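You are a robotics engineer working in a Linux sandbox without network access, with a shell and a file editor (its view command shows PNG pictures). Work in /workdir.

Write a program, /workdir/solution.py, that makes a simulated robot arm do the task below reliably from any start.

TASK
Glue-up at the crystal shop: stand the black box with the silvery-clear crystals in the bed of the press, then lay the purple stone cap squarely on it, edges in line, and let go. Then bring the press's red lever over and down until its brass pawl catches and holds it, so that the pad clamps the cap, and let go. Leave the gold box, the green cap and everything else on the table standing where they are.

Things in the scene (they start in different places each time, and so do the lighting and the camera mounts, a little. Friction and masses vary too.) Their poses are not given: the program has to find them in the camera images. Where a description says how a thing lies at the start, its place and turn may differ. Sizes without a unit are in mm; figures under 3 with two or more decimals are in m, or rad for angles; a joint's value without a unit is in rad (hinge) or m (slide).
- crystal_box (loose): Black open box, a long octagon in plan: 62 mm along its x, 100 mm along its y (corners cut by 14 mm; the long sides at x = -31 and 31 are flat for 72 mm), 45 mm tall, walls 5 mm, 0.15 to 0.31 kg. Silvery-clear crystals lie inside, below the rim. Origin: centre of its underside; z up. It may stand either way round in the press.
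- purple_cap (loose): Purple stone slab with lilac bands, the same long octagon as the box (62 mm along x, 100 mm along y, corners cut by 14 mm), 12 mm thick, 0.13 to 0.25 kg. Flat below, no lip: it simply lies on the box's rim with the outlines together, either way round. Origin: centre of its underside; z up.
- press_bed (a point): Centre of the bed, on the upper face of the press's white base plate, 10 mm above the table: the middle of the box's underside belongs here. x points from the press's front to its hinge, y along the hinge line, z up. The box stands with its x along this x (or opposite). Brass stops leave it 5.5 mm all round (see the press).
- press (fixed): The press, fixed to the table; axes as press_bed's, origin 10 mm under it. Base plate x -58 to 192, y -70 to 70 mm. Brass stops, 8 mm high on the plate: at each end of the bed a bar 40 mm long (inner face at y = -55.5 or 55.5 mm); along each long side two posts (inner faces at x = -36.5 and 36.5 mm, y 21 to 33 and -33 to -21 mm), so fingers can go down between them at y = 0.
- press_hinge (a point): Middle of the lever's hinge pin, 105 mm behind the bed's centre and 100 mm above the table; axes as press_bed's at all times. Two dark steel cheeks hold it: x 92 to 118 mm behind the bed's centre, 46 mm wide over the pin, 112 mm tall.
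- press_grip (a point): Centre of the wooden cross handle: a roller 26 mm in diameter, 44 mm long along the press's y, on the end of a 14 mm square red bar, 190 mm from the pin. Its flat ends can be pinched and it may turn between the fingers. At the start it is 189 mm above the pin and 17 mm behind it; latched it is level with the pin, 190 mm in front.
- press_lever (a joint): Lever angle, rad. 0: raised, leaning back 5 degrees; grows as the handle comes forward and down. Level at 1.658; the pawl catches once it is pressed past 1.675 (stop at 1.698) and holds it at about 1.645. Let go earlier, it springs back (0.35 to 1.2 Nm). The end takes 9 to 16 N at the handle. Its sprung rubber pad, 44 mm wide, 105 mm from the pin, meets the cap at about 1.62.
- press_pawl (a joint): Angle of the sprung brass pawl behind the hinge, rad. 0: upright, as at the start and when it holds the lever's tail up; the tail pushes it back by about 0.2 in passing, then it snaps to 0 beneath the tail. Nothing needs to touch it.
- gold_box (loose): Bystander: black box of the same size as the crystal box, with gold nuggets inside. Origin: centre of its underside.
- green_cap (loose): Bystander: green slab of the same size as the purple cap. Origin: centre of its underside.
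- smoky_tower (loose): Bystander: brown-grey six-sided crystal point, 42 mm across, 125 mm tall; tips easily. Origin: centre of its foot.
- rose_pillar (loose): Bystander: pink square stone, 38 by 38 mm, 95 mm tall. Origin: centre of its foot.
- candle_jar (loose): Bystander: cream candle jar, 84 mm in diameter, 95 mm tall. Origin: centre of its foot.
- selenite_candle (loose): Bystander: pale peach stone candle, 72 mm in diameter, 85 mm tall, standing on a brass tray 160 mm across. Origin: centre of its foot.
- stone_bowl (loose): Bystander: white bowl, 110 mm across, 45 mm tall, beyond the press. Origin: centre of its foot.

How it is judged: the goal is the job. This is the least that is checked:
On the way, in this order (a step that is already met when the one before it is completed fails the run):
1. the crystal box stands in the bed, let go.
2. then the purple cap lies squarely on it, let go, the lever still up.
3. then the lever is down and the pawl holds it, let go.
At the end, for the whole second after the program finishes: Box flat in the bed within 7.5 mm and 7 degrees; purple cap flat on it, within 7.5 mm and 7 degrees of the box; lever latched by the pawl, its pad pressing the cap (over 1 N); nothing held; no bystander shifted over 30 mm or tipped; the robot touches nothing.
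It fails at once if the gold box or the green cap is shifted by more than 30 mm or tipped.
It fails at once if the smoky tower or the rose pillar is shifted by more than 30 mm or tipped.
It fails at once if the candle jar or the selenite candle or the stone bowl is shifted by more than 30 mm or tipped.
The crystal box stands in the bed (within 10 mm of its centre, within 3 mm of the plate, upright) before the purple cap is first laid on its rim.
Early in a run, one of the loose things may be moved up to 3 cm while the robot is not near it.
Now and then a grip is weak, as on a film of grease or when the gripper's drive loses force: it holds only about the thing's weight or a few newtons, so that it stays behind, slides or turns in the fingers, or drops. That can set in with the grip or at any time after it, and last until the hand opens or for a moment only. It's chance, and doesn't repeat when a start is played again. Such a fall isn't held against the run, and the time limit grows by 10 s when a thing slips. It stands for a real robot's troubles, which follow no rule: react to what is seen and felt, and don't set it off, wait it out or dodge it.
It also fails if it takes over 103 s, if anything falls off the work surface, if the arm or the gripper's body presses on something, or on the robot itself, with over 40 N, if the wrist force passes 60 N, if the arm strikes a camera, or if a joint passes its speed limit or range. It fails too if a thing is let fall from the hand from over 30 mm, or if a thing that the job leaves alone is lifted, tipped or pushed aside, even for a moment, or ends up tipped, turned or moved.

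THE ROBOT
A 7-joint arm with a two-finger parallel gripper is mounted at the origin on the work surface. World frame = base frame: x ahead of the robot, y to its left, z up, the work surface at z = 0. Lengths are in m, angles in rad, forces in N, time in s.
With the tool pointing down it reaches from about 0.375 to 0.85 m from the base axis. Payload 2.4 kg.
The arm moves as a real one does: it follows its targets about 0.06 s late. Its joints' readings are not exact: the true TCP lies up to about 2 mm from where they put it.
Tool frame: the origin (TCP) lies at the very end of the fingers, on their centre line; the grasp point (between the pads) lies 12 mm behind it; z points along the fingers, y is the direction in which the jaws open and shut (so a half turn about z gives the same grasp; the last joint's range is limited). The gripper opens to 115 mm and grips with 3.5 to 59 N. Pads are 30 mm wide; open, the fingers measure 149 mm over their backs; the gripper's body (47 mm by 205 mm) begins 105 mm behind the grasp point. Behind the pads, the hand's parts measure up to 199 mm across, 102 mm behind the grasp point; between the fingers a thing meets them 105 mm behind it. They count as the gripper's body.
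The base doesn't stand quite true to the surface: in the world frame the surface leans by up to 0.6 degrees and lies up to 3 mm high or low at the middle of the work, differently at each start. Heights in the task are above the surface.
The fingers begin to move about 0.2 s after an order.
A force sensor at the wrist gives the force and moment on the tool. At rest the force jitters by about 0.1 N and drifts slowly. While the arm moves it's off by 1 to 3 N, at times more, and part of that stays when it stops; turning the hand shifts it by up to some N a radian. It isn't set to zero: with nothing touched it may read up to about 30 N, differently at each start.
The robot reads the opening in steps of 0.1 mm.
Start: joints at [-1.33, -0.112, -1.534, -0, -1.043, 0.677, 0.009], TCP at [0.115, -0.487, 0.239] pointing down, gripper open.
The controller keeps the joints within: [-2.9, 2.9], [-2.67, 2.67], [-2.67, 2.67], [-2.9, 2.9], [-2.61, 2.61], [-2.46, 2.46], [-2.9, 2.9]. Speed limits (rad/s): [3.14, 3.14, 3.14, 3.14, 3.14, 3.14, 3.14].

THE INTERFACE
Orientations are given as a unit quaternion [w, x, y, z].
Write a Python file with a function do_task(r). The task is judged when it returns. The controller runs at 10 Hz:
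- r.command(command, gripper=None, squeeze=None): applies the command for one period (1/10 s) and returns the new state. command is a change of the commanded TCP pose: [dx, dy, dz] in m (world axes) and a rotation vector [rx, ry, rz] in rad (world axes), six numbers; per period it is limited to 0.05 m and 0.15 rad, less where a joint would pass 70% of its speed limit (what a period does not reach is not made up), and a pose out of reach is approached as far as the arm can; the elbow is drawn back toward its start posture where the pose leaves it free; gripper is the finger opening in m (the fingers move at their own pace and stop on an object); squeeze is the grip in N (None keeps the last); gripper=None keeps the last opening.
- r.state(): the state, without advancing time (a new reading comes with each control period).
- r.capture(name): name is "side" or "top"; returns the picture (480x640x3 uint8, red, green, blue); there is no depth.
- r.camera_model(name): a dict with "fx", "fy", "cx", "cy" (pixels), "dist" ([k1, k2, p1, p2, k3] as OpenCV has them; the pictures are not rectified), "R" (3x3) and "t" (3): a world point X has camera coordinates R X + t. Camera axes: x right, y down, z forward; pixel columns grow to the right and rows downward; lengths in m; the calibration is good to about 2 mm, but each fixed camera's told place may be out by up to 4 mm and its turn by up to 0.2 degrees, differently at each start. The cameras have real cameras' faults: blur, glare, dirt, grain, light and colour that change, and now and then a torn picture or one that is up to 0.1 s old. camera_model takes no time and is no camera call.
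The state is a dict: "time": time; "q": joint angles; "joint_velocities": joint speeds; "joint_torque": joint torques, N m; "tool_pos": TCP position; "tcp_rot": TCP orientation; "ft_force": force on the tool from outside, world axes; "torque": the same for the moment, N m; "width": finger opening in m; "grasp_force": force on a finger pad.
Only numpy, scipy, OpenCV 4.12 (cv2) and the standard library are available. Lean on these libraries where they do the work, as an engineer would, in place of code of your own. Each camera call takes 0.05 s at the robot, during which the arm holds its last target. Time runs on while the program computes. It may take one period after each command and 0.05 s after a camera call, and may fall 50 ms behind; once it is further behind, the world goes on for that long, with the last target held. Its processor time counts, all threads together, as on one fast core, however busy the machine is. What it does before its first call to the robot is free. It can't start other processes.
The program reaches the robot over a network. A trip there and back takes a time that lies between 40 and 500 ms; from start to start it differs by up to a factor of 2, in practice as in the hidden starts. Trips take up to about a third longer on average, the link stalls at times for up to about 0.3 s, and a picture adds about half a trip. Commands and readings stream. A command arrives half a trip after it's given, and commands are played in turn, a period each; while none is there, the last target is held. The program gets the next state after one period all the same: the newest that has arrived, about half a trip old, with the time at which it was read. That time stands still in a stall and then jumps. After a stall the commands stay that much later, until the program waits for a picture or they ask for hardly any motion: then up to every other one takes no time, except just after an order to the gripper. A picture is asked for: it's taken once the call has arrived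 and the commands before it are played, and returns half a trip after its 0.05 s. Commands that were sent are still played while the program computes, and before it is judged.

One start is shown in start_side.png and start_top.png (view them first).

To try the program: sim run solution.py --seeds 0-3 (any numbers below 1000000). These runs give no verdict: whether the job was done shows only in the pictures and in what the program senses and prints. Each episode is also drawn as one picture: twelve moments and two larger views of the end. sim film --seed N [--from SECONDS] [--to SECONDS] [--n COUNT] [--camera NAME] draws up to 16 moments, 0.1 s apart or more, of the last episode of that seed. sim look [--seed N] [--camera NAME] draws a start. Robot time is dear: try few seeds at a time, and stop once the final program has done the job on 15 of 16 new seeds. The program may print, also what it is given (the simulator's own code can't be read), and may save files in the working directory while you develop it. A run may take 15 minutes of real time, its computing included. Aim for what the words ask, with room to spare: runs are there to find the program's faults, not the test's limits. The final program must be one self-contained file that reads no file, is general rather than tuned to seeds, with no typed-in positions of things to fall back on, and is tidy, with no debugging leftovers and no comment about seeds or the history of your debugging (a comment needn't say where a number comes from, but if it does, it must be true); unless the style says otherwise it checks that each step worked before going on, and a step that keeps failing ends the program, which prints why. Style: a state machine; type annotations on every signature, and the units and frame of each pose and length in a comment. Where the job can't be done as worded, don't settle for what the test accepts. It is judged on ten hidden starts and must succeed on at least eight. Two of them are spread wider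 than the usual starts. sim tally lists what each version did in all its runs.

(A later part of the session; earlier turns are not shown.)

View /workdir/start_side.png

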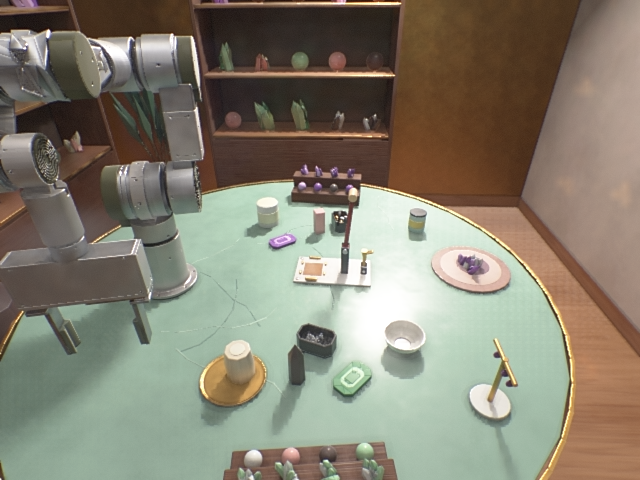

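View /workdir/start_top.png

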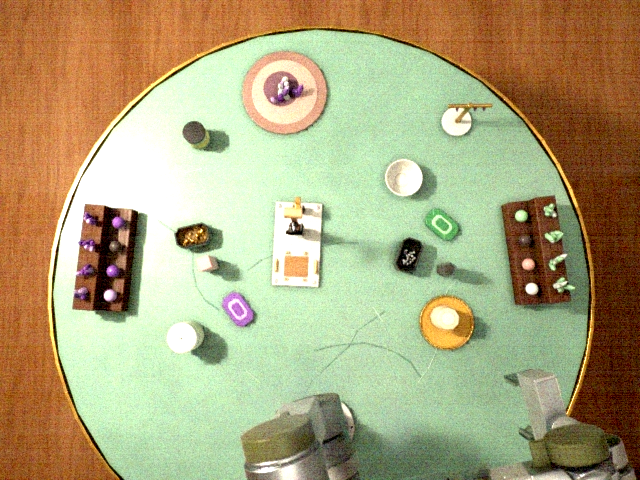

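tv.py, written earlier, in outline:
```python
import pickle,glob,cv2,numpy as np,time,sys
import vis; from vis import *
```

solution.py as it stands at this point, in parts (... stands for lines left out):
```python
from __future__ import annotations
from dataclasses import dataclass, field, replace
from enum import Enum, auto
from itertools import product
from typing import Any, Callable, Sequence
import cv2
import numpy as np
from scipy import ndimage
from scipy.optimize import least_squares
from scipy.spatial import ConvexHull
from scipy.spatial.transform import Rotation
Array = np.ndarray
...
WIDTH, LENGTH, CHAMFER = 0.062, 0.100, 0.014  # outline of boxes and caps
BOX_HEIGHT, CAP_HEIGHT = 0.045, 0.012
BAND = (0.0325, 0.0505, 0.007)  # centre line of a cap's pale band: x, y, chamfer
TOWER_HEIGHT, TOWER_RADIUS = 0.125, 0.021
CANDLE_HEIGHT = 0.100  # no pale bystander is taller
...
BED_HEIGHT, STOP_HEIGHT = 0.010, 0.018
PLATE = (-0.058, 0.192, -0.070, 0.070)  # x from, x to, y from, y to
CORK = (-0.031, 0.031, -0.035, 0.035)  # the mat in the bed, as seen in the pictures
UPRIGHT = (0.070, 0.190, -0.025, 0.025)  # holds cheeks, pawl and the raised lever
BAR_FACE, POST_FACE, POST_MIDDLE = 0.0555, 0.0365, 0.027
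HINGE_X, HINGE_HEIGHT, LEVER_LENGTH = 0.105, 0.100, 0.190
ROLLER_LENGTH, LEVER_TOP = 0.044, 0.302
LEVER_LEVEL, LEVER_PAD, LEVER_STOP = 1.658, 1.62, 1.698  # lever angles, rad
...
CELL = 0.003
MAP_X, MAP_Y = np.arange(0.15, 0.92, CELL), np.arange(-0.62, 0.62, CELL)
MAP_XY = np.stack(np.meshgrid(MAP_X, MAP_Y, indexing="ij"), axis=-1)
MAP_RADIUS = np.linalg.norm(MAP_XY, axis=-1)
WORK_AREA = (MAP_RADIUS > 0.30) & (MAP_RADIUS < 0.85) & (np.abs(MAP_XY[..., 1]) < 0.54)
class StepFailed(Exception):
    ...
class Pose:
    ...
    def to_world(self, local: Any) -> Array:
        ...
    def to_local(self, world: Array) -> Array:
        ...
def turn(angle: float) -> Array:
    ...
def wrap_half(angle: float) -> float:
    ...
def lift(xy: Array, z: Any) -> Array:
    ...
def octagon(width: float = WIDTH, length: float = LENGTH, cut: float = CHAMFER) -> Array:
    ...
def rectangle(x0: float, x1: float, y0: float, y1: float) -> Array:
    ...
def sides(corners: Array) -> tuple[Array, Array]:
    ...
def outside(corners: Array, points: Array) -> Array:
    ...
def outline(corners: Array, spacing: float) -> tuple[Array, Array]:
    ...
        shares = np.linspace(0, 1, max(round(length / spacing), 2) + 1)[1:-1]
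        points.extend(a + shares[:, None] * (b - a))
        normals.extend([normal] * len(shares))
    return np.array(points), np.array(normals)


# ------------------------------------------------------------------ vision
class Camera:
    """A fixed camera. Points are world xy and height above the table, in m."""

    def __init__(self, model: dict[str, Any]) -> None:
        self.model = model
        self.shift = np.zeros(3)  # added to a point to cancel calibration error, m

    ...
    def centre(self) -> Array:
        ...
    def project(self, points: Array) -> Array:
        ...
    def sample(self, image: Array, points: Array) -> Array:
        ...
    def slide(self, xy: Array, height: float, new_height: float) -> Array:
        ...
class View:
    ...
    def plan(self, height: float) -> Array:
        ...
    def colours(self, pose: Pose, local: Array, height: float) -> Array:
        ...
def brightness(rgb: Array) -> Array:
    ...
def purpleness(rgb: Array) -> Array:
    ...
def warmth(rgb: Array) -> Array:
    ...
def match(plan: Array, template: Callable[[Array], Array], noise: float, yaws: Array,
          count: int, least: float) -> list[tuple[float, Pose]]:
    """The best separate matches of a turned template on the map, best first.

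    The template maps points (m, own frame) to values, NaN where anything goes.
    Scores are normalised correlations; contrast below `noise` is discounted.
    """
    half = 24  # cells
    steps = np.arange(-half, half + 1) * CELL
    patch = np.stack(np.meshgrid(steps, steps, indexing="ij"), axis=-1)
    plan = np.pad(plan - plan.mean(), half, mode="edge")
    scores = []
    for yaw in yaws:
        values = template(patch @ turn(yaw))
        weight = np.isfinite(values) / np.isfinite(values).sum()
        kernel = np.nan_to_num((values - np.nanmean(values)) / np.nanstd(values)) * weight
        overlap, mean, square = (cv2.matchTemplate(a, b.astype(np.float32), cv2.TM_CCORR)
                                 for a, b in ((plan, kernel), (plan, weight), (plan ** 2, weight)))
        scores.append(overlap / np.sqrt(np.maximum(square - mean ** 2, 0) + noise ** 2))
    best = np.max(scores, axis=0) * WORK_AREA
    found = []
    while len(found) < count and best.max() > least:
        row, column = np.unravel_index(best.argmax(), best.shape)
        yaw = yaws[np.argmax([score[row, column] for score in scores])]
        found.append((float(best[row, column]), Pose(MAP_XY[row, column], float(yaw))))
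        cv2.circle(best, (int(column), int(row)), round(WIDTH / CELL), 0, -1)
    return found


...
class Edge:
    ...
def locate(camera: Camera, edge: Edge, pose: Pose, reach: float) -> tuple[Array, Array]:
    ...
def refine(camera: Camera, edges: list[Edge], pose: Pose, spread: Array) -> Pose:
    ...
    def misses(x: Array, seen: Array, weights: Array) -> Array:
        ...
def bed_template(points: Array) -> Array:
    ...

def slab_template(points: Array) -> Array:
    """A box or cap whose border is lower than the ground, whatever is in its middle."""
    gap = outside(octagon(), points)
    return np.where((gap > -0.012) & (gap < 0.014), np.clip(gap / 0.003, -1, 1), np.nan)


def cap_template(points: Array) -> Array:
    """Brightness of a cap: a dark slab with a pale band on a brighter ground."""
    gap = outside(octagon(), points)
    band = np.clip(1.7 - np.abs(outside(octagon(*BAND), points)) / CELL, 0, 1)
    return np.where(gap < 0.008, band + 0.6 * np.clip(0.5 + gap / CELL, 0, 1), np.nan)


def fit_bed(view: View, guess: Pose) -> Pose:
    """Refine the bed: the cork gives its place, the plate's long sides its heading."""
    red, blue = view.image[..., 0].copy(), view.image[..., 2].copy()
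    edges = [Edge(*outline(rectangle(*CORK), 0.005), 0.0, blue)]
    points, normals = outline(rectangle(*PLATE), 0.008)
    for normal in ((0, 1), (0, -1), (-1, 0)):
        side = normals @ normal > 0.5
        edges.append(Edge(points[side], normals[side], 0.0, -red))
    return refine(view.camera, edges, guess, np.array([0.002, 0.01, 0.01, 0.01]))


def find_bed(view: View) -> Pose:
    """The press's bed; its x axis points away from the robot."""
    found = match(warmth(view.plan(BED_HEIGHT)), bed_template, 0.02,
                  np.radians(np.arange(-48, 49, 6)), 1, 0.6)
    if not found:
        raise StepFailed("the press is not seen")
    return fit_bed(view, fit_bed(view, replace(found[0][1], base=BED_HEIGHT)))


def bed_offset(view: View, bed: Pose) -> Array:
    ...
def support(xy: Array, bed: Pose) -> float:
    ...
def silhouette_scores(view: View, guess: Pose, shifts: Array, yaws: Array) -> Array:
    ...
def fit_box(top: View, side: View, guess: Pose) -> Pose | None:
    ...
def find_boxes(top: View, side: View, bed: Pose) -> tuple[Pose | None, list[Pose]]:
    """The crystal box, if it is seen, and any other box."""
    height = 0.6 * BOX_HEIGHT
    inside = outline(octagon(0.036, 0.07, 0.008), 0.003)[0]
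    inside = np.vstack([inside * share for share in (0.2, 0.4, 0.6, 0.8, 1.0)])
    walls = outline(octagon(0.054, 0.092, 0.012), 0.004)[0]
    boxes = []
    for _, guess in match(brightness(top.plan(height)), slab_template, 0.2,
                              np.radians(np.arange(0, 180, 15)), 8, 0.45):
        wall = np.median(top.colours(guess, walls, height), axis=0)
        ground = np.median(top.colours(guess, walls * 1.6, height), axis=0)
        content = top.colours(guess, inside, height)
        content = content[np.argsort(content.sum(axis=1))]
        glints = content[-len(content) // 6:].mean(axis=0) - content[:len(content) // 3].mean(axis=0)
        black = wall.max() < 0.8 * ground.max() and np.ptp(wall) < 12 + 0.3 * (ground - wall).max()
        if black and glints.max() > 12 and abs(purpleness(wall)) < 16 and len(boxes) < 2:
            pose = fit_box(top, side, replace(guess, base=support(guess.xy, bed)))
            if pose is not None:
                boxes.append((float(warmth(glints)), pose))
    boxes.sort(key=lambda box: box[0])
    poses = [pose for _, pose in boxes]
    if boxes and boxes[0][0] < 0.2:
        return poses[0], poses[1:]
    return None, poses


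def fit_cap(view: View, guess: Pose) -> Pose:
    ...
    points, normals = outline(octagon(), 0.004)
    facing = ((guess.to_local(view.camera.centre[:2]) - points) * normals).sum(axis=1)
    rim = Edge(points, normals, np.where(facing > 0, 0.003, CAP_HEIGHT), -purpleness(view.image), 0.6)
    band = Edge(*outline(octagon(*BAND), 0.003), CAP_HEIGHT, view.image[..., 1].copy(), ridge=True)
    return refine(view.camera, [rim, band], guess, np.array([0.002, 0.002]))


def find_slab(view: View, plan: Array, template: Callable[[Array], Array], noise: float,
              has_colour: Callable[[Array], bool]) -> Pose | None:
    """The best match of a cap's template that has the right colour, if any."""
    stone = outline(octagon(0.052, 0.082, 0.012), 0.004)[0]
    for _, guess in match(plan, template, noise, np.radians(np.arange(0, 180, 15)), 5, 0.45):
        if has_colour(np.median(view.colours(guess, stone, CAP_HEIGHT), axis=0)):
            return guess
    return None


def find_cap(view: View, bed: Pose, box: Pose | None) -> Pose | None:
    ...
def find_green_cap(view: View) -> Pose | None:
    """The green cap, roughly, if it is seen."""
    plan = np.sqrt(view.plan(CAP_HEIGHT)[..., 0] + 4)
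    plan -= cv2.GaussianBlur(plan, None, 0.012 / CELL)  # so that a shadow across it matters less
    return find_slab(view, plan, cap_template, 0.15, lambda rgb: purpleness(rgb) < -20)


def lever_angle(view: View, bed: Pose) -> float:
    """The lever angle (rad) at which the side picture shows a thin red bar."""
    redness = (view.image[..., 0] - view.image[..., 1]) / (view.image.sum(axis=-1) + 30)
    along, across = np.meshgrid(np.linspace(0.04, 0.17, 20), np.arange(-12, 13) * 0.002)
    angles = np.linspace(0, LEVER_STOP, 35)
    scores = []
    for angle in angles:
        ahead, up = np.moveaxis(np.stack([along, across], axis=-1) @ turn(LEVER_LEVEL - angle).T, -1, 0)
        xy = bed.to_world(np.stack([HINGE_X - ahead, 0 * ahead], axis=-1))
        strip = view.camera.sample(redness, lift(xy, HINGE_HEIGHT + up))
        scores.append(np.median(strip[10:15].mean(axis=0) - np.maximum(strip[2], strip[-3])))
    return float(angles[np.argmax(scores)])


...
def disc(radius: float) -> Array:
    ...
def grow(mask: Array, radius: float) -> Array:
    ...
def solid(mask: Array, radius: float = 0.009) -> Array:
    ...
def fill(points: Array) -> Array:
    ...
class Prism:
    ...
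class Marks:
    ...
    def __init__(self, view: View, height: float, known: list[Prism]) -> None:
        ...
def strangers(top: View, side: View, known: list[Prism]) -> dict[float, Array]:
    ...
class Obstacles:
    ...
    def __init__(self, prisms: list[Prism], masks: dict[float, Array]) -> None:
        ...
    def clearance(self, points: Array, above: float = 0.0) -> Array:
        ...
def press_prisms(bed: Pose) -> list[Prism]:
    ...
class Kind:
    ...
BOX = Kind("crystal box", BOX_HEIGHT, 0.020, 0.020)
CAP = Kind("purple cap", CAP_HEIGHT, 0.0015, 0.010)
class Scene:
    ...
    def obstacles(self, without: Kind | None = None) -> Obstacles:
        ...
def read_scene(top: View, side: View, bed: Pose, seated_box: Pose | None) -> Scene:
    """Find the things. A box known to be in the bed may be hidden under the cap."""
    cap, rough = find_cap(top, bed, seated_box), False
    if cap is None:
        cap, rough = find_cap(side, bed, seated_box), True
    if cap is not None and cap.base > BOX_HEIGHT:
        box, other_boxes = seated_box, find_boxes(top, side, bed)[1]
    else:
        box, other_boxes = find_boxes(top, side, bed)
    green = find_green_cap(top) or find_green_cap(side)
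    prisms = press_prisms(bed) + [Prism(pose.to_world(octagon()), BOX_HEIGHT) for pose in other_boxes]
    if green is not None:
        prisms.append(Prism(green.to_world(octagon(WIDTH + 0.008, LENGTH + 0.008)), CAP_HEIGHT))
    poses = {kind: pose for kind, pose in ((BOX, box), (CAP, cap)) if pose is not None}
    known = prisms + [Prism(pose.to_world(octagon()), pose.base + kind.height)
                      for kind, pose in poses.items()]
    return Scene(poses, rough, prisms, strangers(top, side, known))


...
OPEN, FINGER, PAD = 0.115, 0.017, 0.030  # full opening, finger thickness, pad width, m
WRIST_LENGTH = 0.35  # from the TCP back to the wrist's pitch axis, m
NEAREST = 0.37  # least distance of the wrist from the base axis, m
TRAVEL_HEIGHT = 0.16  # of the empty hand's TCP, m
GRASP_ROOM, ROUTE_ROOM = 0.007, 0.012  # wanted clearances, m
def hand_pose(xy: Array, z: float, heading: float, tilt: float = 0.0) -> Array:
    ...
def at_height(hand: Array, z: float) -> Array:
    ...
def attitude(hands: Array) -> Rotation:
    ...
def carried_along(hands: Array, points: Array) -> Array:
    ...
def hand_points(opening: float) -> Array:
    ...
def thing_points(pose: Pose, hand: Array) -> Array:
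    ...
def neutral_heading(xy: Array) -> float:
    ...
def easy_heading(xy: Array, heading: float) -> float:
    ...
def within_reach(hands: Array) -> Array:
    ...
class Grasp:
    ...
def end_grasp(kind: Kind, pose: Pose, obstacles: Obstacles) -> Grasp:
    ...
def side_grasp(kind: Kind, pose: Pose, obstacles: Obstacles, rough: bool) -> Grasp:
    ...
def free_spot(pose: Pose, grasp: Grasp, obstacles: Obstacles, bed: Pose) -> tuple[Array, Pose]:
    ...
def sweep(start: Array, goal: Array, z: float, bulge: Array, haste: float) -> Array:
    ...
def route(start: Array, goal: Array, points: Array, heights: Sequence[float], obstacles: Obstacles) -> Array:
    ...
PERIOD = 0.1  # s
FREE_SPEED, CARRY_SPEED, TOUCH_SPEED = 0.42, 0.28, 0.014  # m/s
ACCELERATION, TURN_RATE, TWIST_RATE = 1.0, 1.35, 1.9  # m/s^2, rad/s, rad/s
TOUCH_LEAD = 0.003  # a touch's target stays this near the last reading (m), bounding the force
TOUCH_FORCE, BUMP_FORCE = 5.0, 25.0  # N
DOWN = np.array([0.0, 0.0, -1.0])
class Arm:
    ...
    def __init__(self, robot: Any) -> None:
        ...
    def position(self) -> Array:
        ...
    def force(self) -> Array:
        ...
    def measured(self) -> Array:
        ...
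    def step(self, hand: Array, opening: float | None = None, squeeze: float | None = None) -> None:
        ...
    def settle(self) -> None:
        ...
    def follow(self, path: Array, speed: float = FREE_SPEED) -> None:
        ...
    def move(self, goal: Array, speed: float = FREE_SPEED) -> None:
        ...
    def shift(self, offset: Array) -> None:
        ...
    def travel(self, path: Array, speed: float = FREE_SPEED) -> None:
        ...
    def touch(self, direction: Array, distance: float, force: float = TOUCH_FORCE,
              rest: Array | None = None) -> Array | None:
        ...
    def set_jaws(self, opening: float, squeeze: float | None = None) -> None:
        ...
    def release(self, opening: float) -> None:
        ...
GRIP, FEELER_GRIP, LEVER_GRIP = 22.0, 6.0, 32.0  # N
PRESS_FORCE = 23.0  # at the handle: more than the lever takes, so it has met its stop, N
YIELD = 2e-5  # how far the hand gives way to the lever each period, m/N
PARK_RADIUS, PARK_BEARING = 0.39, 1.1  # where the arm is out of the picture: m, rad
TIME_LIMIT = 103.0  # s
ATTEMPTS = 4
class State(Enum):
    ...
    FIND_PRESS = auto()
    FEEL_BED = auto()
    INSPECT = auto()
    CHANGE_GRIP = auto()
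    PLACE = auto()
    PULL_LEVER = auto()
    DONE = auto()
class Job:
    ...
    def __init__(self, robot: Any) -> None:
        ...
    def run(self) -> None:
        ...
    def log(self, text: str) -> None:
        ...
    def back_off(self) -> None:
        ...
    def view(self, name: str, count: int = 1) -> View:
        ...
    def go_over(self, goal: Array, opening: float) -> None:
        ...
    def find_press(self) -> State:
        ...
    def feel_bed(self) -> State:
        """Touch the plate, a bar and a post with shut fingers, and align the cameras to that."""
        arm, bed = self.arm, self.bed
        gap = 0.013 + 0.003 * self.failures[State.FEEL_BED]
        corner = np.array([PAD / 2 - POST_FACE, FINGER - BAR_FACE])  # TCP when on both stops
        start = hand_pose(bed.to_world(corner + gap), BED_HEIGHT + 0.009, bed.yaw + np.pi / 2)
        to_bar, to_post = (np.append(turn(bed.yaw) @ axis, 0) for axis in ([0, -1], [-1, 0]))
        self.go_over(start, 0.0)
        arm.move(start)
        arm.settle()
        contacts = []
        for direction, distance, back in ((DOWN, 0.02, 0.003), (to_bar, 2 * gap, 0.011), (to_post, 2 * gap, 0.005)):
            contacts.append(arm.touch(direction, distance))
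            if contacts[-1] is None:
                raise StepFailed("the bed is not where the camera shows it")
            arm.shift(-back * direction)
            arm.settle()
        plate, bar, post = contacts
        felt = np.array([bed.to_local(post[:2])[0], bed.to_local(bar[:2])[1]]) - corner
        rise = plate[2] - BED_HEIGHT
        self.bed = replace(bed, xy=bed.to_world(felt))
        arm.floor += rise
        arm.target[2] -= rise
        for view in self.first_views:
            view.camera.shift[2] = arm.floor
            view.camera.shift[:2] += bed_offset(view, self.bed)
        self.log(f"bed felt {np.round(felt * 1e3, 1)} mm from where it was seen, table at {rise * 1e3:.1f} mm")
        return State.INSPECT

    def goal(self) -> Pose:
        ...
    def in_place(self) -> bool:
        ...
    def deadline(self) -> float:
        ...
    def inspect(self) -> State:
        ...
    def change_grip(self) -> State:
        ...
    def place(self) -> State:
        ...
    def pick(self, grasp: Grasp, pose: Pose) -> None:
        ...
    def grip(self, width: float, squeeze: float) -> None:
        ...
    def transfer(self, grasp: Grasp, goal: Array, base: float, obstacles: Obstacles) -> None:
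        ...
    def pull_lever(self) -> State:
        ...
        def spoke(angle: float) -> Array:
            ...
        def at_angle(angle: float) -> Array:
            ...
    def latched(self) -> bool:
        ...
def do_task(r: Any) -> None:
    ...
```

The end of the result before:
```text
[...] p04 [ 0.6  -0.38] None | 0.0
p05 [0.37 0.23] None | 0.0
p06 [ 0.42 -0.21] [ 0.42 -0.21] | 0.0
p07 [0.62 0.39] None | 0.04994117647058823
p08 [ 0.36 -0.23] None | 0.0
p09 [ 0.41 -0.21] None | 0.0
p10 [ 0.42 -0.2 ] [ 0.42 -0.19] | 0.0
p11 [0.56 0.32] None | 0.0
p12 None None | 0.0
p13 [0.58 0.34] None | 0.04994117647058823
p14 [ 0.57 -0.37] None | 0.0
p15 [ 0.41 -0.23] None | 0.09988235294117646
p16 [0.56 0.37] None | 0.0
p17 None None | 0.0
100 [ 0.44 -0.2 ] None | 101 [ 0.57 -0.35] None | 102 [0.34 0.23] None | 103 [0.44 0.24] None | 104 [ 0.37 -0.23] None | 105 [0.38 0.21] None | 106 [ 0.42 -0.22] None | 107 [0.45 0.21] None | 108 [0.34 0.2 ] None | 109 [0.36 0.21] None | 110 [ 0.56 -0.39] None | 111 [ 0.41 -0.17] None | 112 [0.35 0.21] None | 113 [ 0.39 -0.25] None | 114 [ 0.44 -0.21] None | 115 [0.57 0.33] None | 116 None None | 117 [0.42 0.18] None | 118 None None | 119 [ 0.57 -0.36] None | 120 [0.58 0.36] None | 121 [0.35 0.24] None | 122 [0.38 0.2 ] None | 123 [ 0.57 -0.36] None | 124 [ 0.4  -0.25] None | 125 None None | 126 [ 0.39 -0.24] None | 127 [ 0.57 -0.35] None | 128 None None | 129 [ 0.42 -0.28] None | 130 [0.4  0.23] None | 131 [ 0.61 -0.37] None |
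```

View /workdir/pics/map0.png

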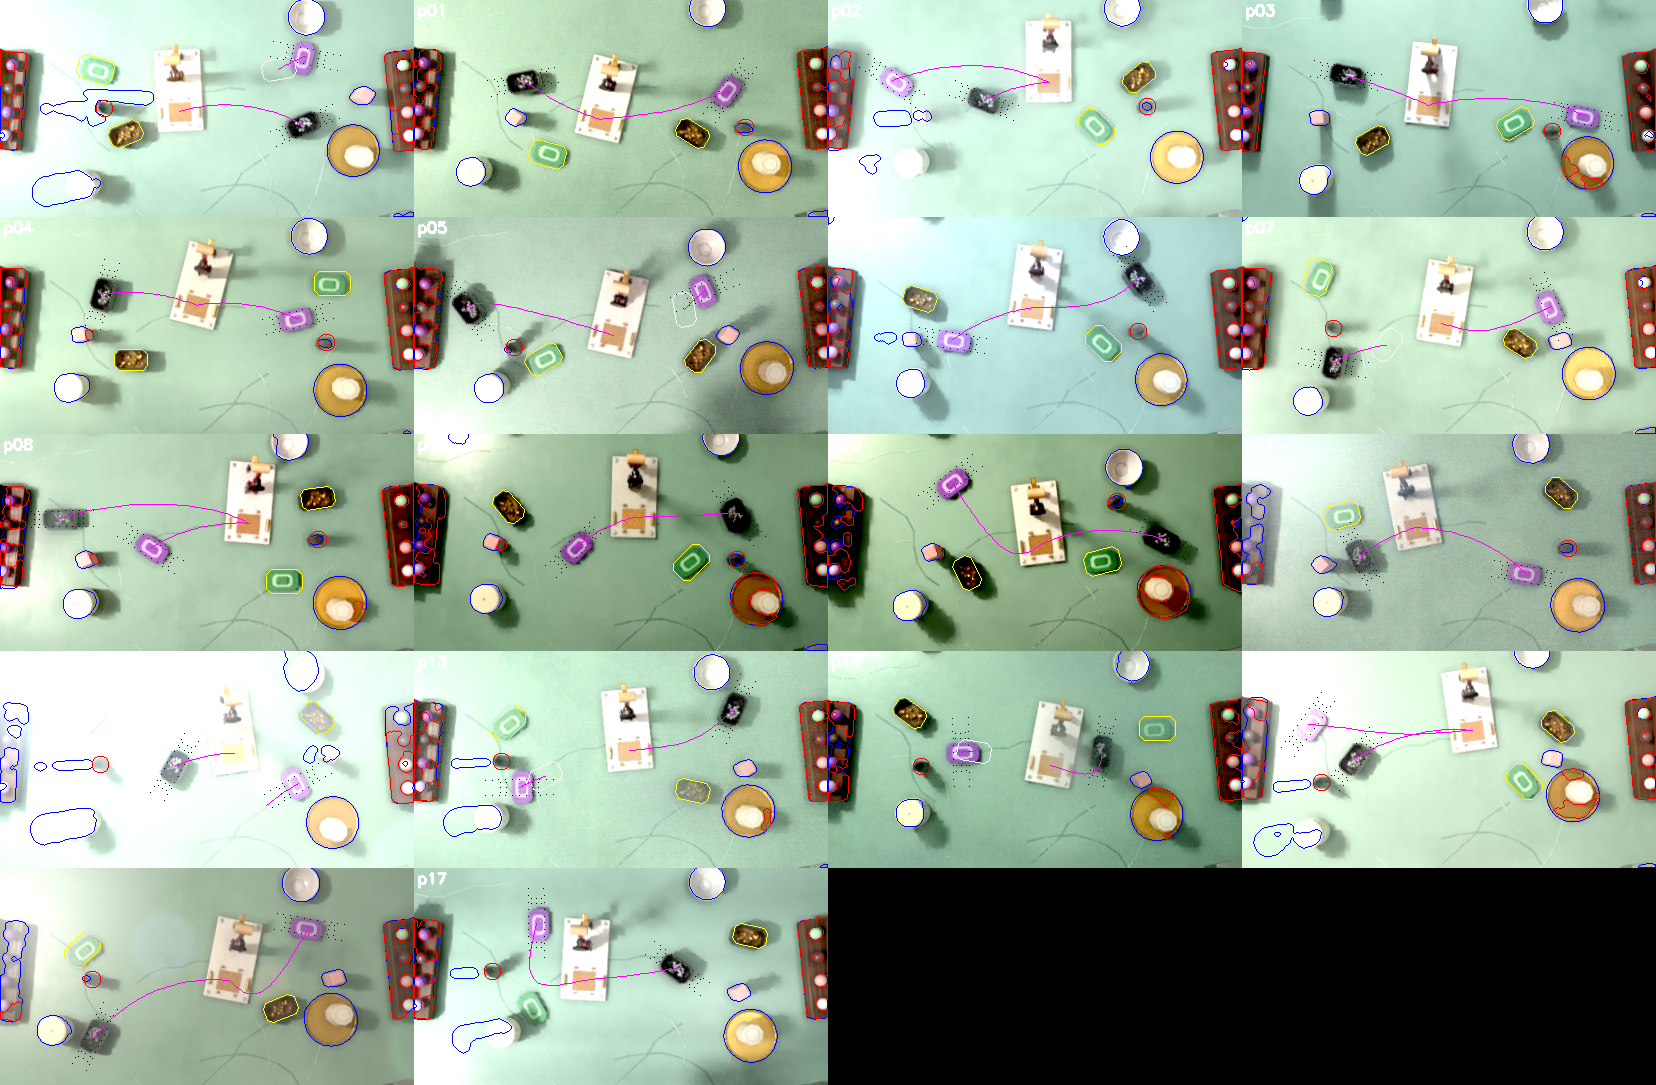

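```bash
cd /workdir; export OPENBLAS_NUM_THREADS=1; python - <<'E'
from tv import sets
from solution import *
def f(v):
    p=purpleness(v.plan(CAP_HEIGHT))
    return [(round(s,2),g.xy.round(2).tolist()) for s,g in match(p,slab_template,4.,np.radians(np.arange(0,180,15)),2,.3)]
for n,m,im,sm,sim_ in sets():
    a=find_green_cap(View(Camera(m),im))
    print(n,a and a.xy.round(2),f(View(Camera(m),im)),sm and f(View(Camera(sm),sim_)))
E
```

```text
p00 [0.59 0.33] [(0.89, [0.59, 0.33]), (0.58, [0.61, 0.53])] [(0.55, [0.52, 0.45]), (0.45, [0.46, -0.49])]
p01 [0.34 0.22] [(0.9, [0.34, 0.22]), (0.41, [0.49, 0.27])] [(0.78, [0.34, 0.22]), (0.43, [0.5, 0.31])]
p02 [ 0.42 -0.18] [(0.93, [0.42, -0.18]), (0.4, [0.42, -0.53])] [(0.56, [0.42, -0.19]), (0.52, [0.49, 0.5])]
p03 [ 0.43 -0.2 ] [(0.91, [0.43, -0.2]), (0.4, [0.38, -0.51])] [(0.84, [0.44, -0.21]), (0.49, [0.41, -0.52])]
p04 [ 0.6  -0.38] [(0.93, [0.6, -0.37]), (0.41, [0.37, 0.33])] [(0.86, [0.6, -0.37]), (0.49, [0.49, 0.45])]
p05 [0.37 0.23] [(0.91, [0.37, 0.23]), (0.36, [0.63, 0.47])] [(0.7, [0.38, 0.24]), (0.47, [0.45, 0.48])]
p06 [ 0.42 -0.21] [(0.92, [0.42, -0.21]), (0.38, [0.37, 0.41])] [(0.69, [0.42, -0.21]), (0.57, [0.53, -0.0])]
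p07 [0.62 0.39] [(0.92, [0.62, 0.39]), (0.42, [0.36, -0.41])] [(0.53, [0.48, 0.05]), (0.52, [0.39, 0.52])]
p08 [ 0.36 -0.23] [(0.89, [0.36, -0.23]), (0.37, [0.58, -0.24])] [(0.63, [0.36, -0.24]), (0.62, [0.55, 0.39])]
p09 [ 0.41 -0.21] [(0.82, [0.42, -0.21]), (0.37, [0.3, -0.44])] [(0.78, [0.42, -0.21]), (0.47, [0.53, 0.46])]
p10 [ 0.42 -0.2 ] [(0.77, [0.42, -0.2]), (0.52, [0.33, -0.39])] [(0.83, [0.42, -0.19]), (0.5, [0.63, 0.16])]
p11 [0.56 0.32] [(0.81, [0.56, 0.32]), (0.35, [0.5, 0.2])] [(0.68, [0.56, 0.31]), (0.39, [0.35, 0.37])]
p12 None [(0.64, [0.49, -0.07]), (0.63, [0.21, 0.32])] [(0.6, [0.6, 0.36]), (0.45, [0.54, 0.03])]
p13 [0.58 0.34] [(0.88, [0.58, 0.34]), (0.42, [0.4, 0.37])] [(0.63, [0.56, 0.33]), (0.44, [0.39, 0.37])]
p14 [ 0.57 -0.37] [(0.66, [0.57, -0.36]), (0.33, [0.4, 0.36])] [(0.78, [0.56, -0.37]), (0.42, [0.52, 0.33])]
p15 [ 0.41 -0.23] [(0.9, [0.41, -0.23]), (0.47, [0.38, -0.39])] [(0.68, [0.39, -0.22]), (0.42, [0.51, -0.24])]
p16 [0.56 0.37] [(0.8, [0.56, 0.38]), (0.35, [0.43, -0.31])] [(0.64, [0.56, 0.37]), (0.39, [0.41, -0.33])]
p17 None [(0.78, [0.38, 0.27]), (0.44, [0.37, -0.39])] [(0.6, [0.38, 0.27]), (0.57, [0.53, 0.41])]
100 [ 0.44 -0.2 ] [(0.91, [0.44, -0.2]), (0.37, [0.35, 0.15])] None
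101 [ 0.57 -0.35] [(0.92, [0.57, -0.35]), (0.4, [0.38, 0.31])] None
102 [0.34 0.23] [(0.88, [0.34, 0.23]), (0.41, [0.62, 0.46])] None
103 [0.44 0.24] [(0.92, [0.44, 0.24]), (0.39, [0.4, 0.35])] None
104 [ 0.37 -0.23] [(0.9, [0.37, -0.22]), (0.37, [0.38, 0.37])] None
105 [0.38 0.21] [(0.72, [0.38, 0.21]), (0.71, [0.47, 0.07])] None
106 [ 0.42 -0.22] [(0.82, [0.43, -0.22]), (0.37, [0.32, -0.45])] None
107 [0.45 0.21] [(0.89, [0.45, 0.21]), (0.42, [0.57, -0.5])] None
108 [0.34 0.2 ] [(0.9, [0.34, 0.2]), (0.36, [0.36, 0.32])] None
109 [0.36 0.21] [(0.85, [0.36, 0.21]), (0.56, [0.43, 0.36])] None
110 [ 0.56 -0.39] [(0.92, [0.56, -0.39]), (0.43, [0.38, 0.3])] None
111 [ 0.41 -0.17] [(0.82, [0.41, -0.17]), (0.36, [0.4, -0.29])] None
112 [0.35 0.21] [(0.89, [0.35, 0.21]), (0.33, [0.39, -0.52])] None
113 [ 0.39 -0.25] [(0.91, [0.39, -0.25]), (0.53, [0.37, 0.52])] None
114 [ 0.44 -0.21] [(0.76, [0.44, -0.2]), (0.52, [0.35, -0.39])] None
115 [0.57 0.33] [(0.85, [0.57, 0.33]), (0.38, [0.43, -0.41])] None
116 None [(0.65, [0.51, -0.07]), (0.62, [0.22, 0.32])] None
117 [0.42 0.18] [(0.86, [0.42, 0.18]), (0.33, [0.33, -0.33])] None
118 None [(0.69, [0.52, 0.01]), (0.62, [0.42, 0.12])] None
119 [ 0.57 -0.36] [(0.91, [0.57, -0.36]), (0.58, [0.31, 0.33])] None
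120 [0.58 0.36] [(0.86, [0.58, 0.36]), (0.41, [0.39, 0.38])] None
121 [0.35 0.24] [(0.87, [0.35, 0.24]), (0.34, [0.4, -0.44])] None
122 [0.38 0.2 ] [(0.84, [0.38, 0.2]), (0.35, [0.41, -0.54])] None
123 [ 0.57 -0.36] [(0.65, [0.57, -0.36]), (0.33, [0.44, -0.52])] None
124 [ 0.4  -0.25] [(0.9, [0.4, -0.25]), (0.47, [0.38, -0.42])] None
125 None [(0.82, [0.57, 0.37]), (0.36, [0.47, -0.32])] None
126 [ 0.39 -0.24] [(0.87, [0.39, -0.24]), (0.6, [0.36, 0.35])] None
127 [ 0.57 -0.35] [(0.82, [0.57, -0.34]), (0.38, [0.31, -0.42])] None
128 None [(0.79, [0.41, 0.28]), (0.44, [0.4, -0.38])] None
129 [ 0.42 -0.28] [(0.89, [0.42, -0.27]), (0.43, [0.36, 0.27])] None
130 [0.4  0.23] [(0.91, [0.4, 0.23]), (0.51, [0.61, 0.53])] None
131 [ 0.61 -0.37] [(0.92, [0.61, -0.37]), (0.48, [0.61, 0.5])] None
```

```bash
cd /workdir; python - <<'E'
s=open('solution.py').read()
a=s.index('def cap_template');b=s.index('def fit_bed');s=s[:a]+s[b:]
a=s.index('def find_slab');b=s.index('def lever_angle')
s=s[:a]+'''def find_slab(view: View, purple: bool, least: float) -> Pose | None:
    """Roughly where the purple or the green cap is, if one matches better than `least`."""
    stone = outline(octagon(0.052, 0.082, 0.012), 0.004)[0]
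    plan = purpleness(view.plan(CAP_HEIGHT)) * (-1 if purple else 1)
    for guess in match(plan, slab_template, 4.0, HALF_TURN, 4, least):
        red, green, blue = np.median(view.colours(guess, stone, CAP_HEIGHT), axis=0)
        if (min(red, blue) > green + 6) if purple else (green > max(red, blue) + 12):
            return guess
    return None


def find_cap(view: View, bed: Pose, box: Pose | None) -> Pose | None:
    """The purple cap, if it is seen. It may lie on the table, the plate or the box."""
    guess = find_slab(view, True, 0.55)
    if guess is None:
        return None
    base = support(guess.xy, bed)
    if box is not None and outside(octagon(), box.to_local(guess.xy)) < 0:
        base = box.base + BOX_HEIGHT
    xy = view.camera.slide(guess.xy, CAP_HEIGHT, base + CAP_HEIGHT)
    return fit_cap(view, Pose(xy, guess.yaw, base))


'''+s[b:]
s=s.replace("find_green_cap(top) or find_green_cap(side)","find_slab(top, False, 0.65) or find_slab(side, False, 0.55)")
s=s.replace("-> list[tuple[float, Pose]]:","-> list[Pose]:").replace("found.append((float(best[row, column]), Pose(MAP_XY[row, column], float(yaw))))","found.append(Pose(MAP_XY[row, column], float(yaw)))").replace("found[0][1]","found[0]")
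s=s.replace("""for _, guess in match(brightness(top.plan(height)), slab_template, 0.2,
                              np.radians(np.arange(0, 180, 15)), 8, 0.45):""","for guess in match(brightness(top.plan(height)), slab_template, 0.2, HALF_TURN, 8, 0.45):")
s=s.replace("class Camera:","HALF_TURN = np.radians(np.arange(0, 180, 15))  # yaws tried for boxes and caps\n\n\nclass Camera:")
open('solution.py','w').write(s)
E
cat > wrap.txt <<'E'

import pickle as _p, os as _o, time as _t
class _Rec:
    def __init__(s,r): s.r=r; s.L=[]; s.P=[]; s.job=None; s.N=[]
    def state(s): return s.r.state()
    def camera_model(s,n): return s.r.camera_model(n)
    def capture(s,n):
        im=s.r.capture(n); s.P.append((n,s.r.state()['time'],im)); return im
    def command(s,c,g=None,q=None):
        st=s.r.command(c,g,q); a=s.job.arm; s.L.append(dict(st,c=np.array(c),g=g,target=a.target.copy(),floor=a.floor)); return st
def do_task(r):
    w=_Rec(r); w.job=j=Job(w); old=j.log
    def log(t): w.N.append((j.arm.state['time'],t)); old(t)
    j.log=log
    try: j.run()
    finally:
        name='/workdir/logs/%d_%d.pkl'%(_t.time()%1e6,_o.getpid())
        print(name)
        _p.dump(dict(L=w.L,P=w.P,N=w.N,cams={k:(c.model,c.shift) for k,c in j.cameras.items()},bed=(j.bed.xy,j.bed.yaw)),open(name,'wb'))
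E
mkdir -p logs; cat solution.py wrap.txt > dev.py
python - <<'E'
s=open('/workdir/dev.py').read()
s=s.replace("        plate, bar, post = contacts\n","""        plate, bar, post = contacts
        arm.shift(-0.026*to_post); arm.settle(); p2=arm.touch(-to_post,0.025); arm.shift(0.02*to_post); arm.shift(-0.055*to_bar); arm.settle(); b2=arm.touch(-to_bar,0.025); arm.shift(0.01*to_bar)
        print('half widths', POST_FACE-abs((p2-post)@to_post)/2, BAR_FACE-abs((b2-bar)@to_bar)/2, arm.state['width'])
""")
open('/workdir/dev1.py','w').write(s)
E
sim run dev1.py --seeds 1
```

```text
seed 1: stopped at 24.19 s: the program stopped with an error, or used up its computing time (24.19 s, 0.78 s of it while the program computed)
  peaks (forces smoothed over 0.04 s; joint_speed as a share of its limit): {'wrist_N': 20.69, 'joint_speed': 0.27}
  printed:
    Traceback (most recent call last):
      File "/workdir/dev1.py", line 1177, in do_task
        try: j.run()
             ~~~~~^^
      File "/workdir/dev1.py", line 905, in run
        state = action()
      File "/workdir/dev1.py", line 978, in feel_bed
        print('half widths', POST_FACE-abs((p2-post)@to_post)/2, BAR_FACE-abs((b2-bar)@to_bar)/2, arm.state['width'])
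                                                                               ~~^~~~
    TypeError: unsupported operand type(s) for -: 'NoneType' and 'float'
      0.0 s  FIND_PRESS
      1.7 s  FEEL_BED
    /workdir/logs/219438_11920.pkl
seed 1 drawn, picture: /workdir/pics/film_21_1.png
1 run
```

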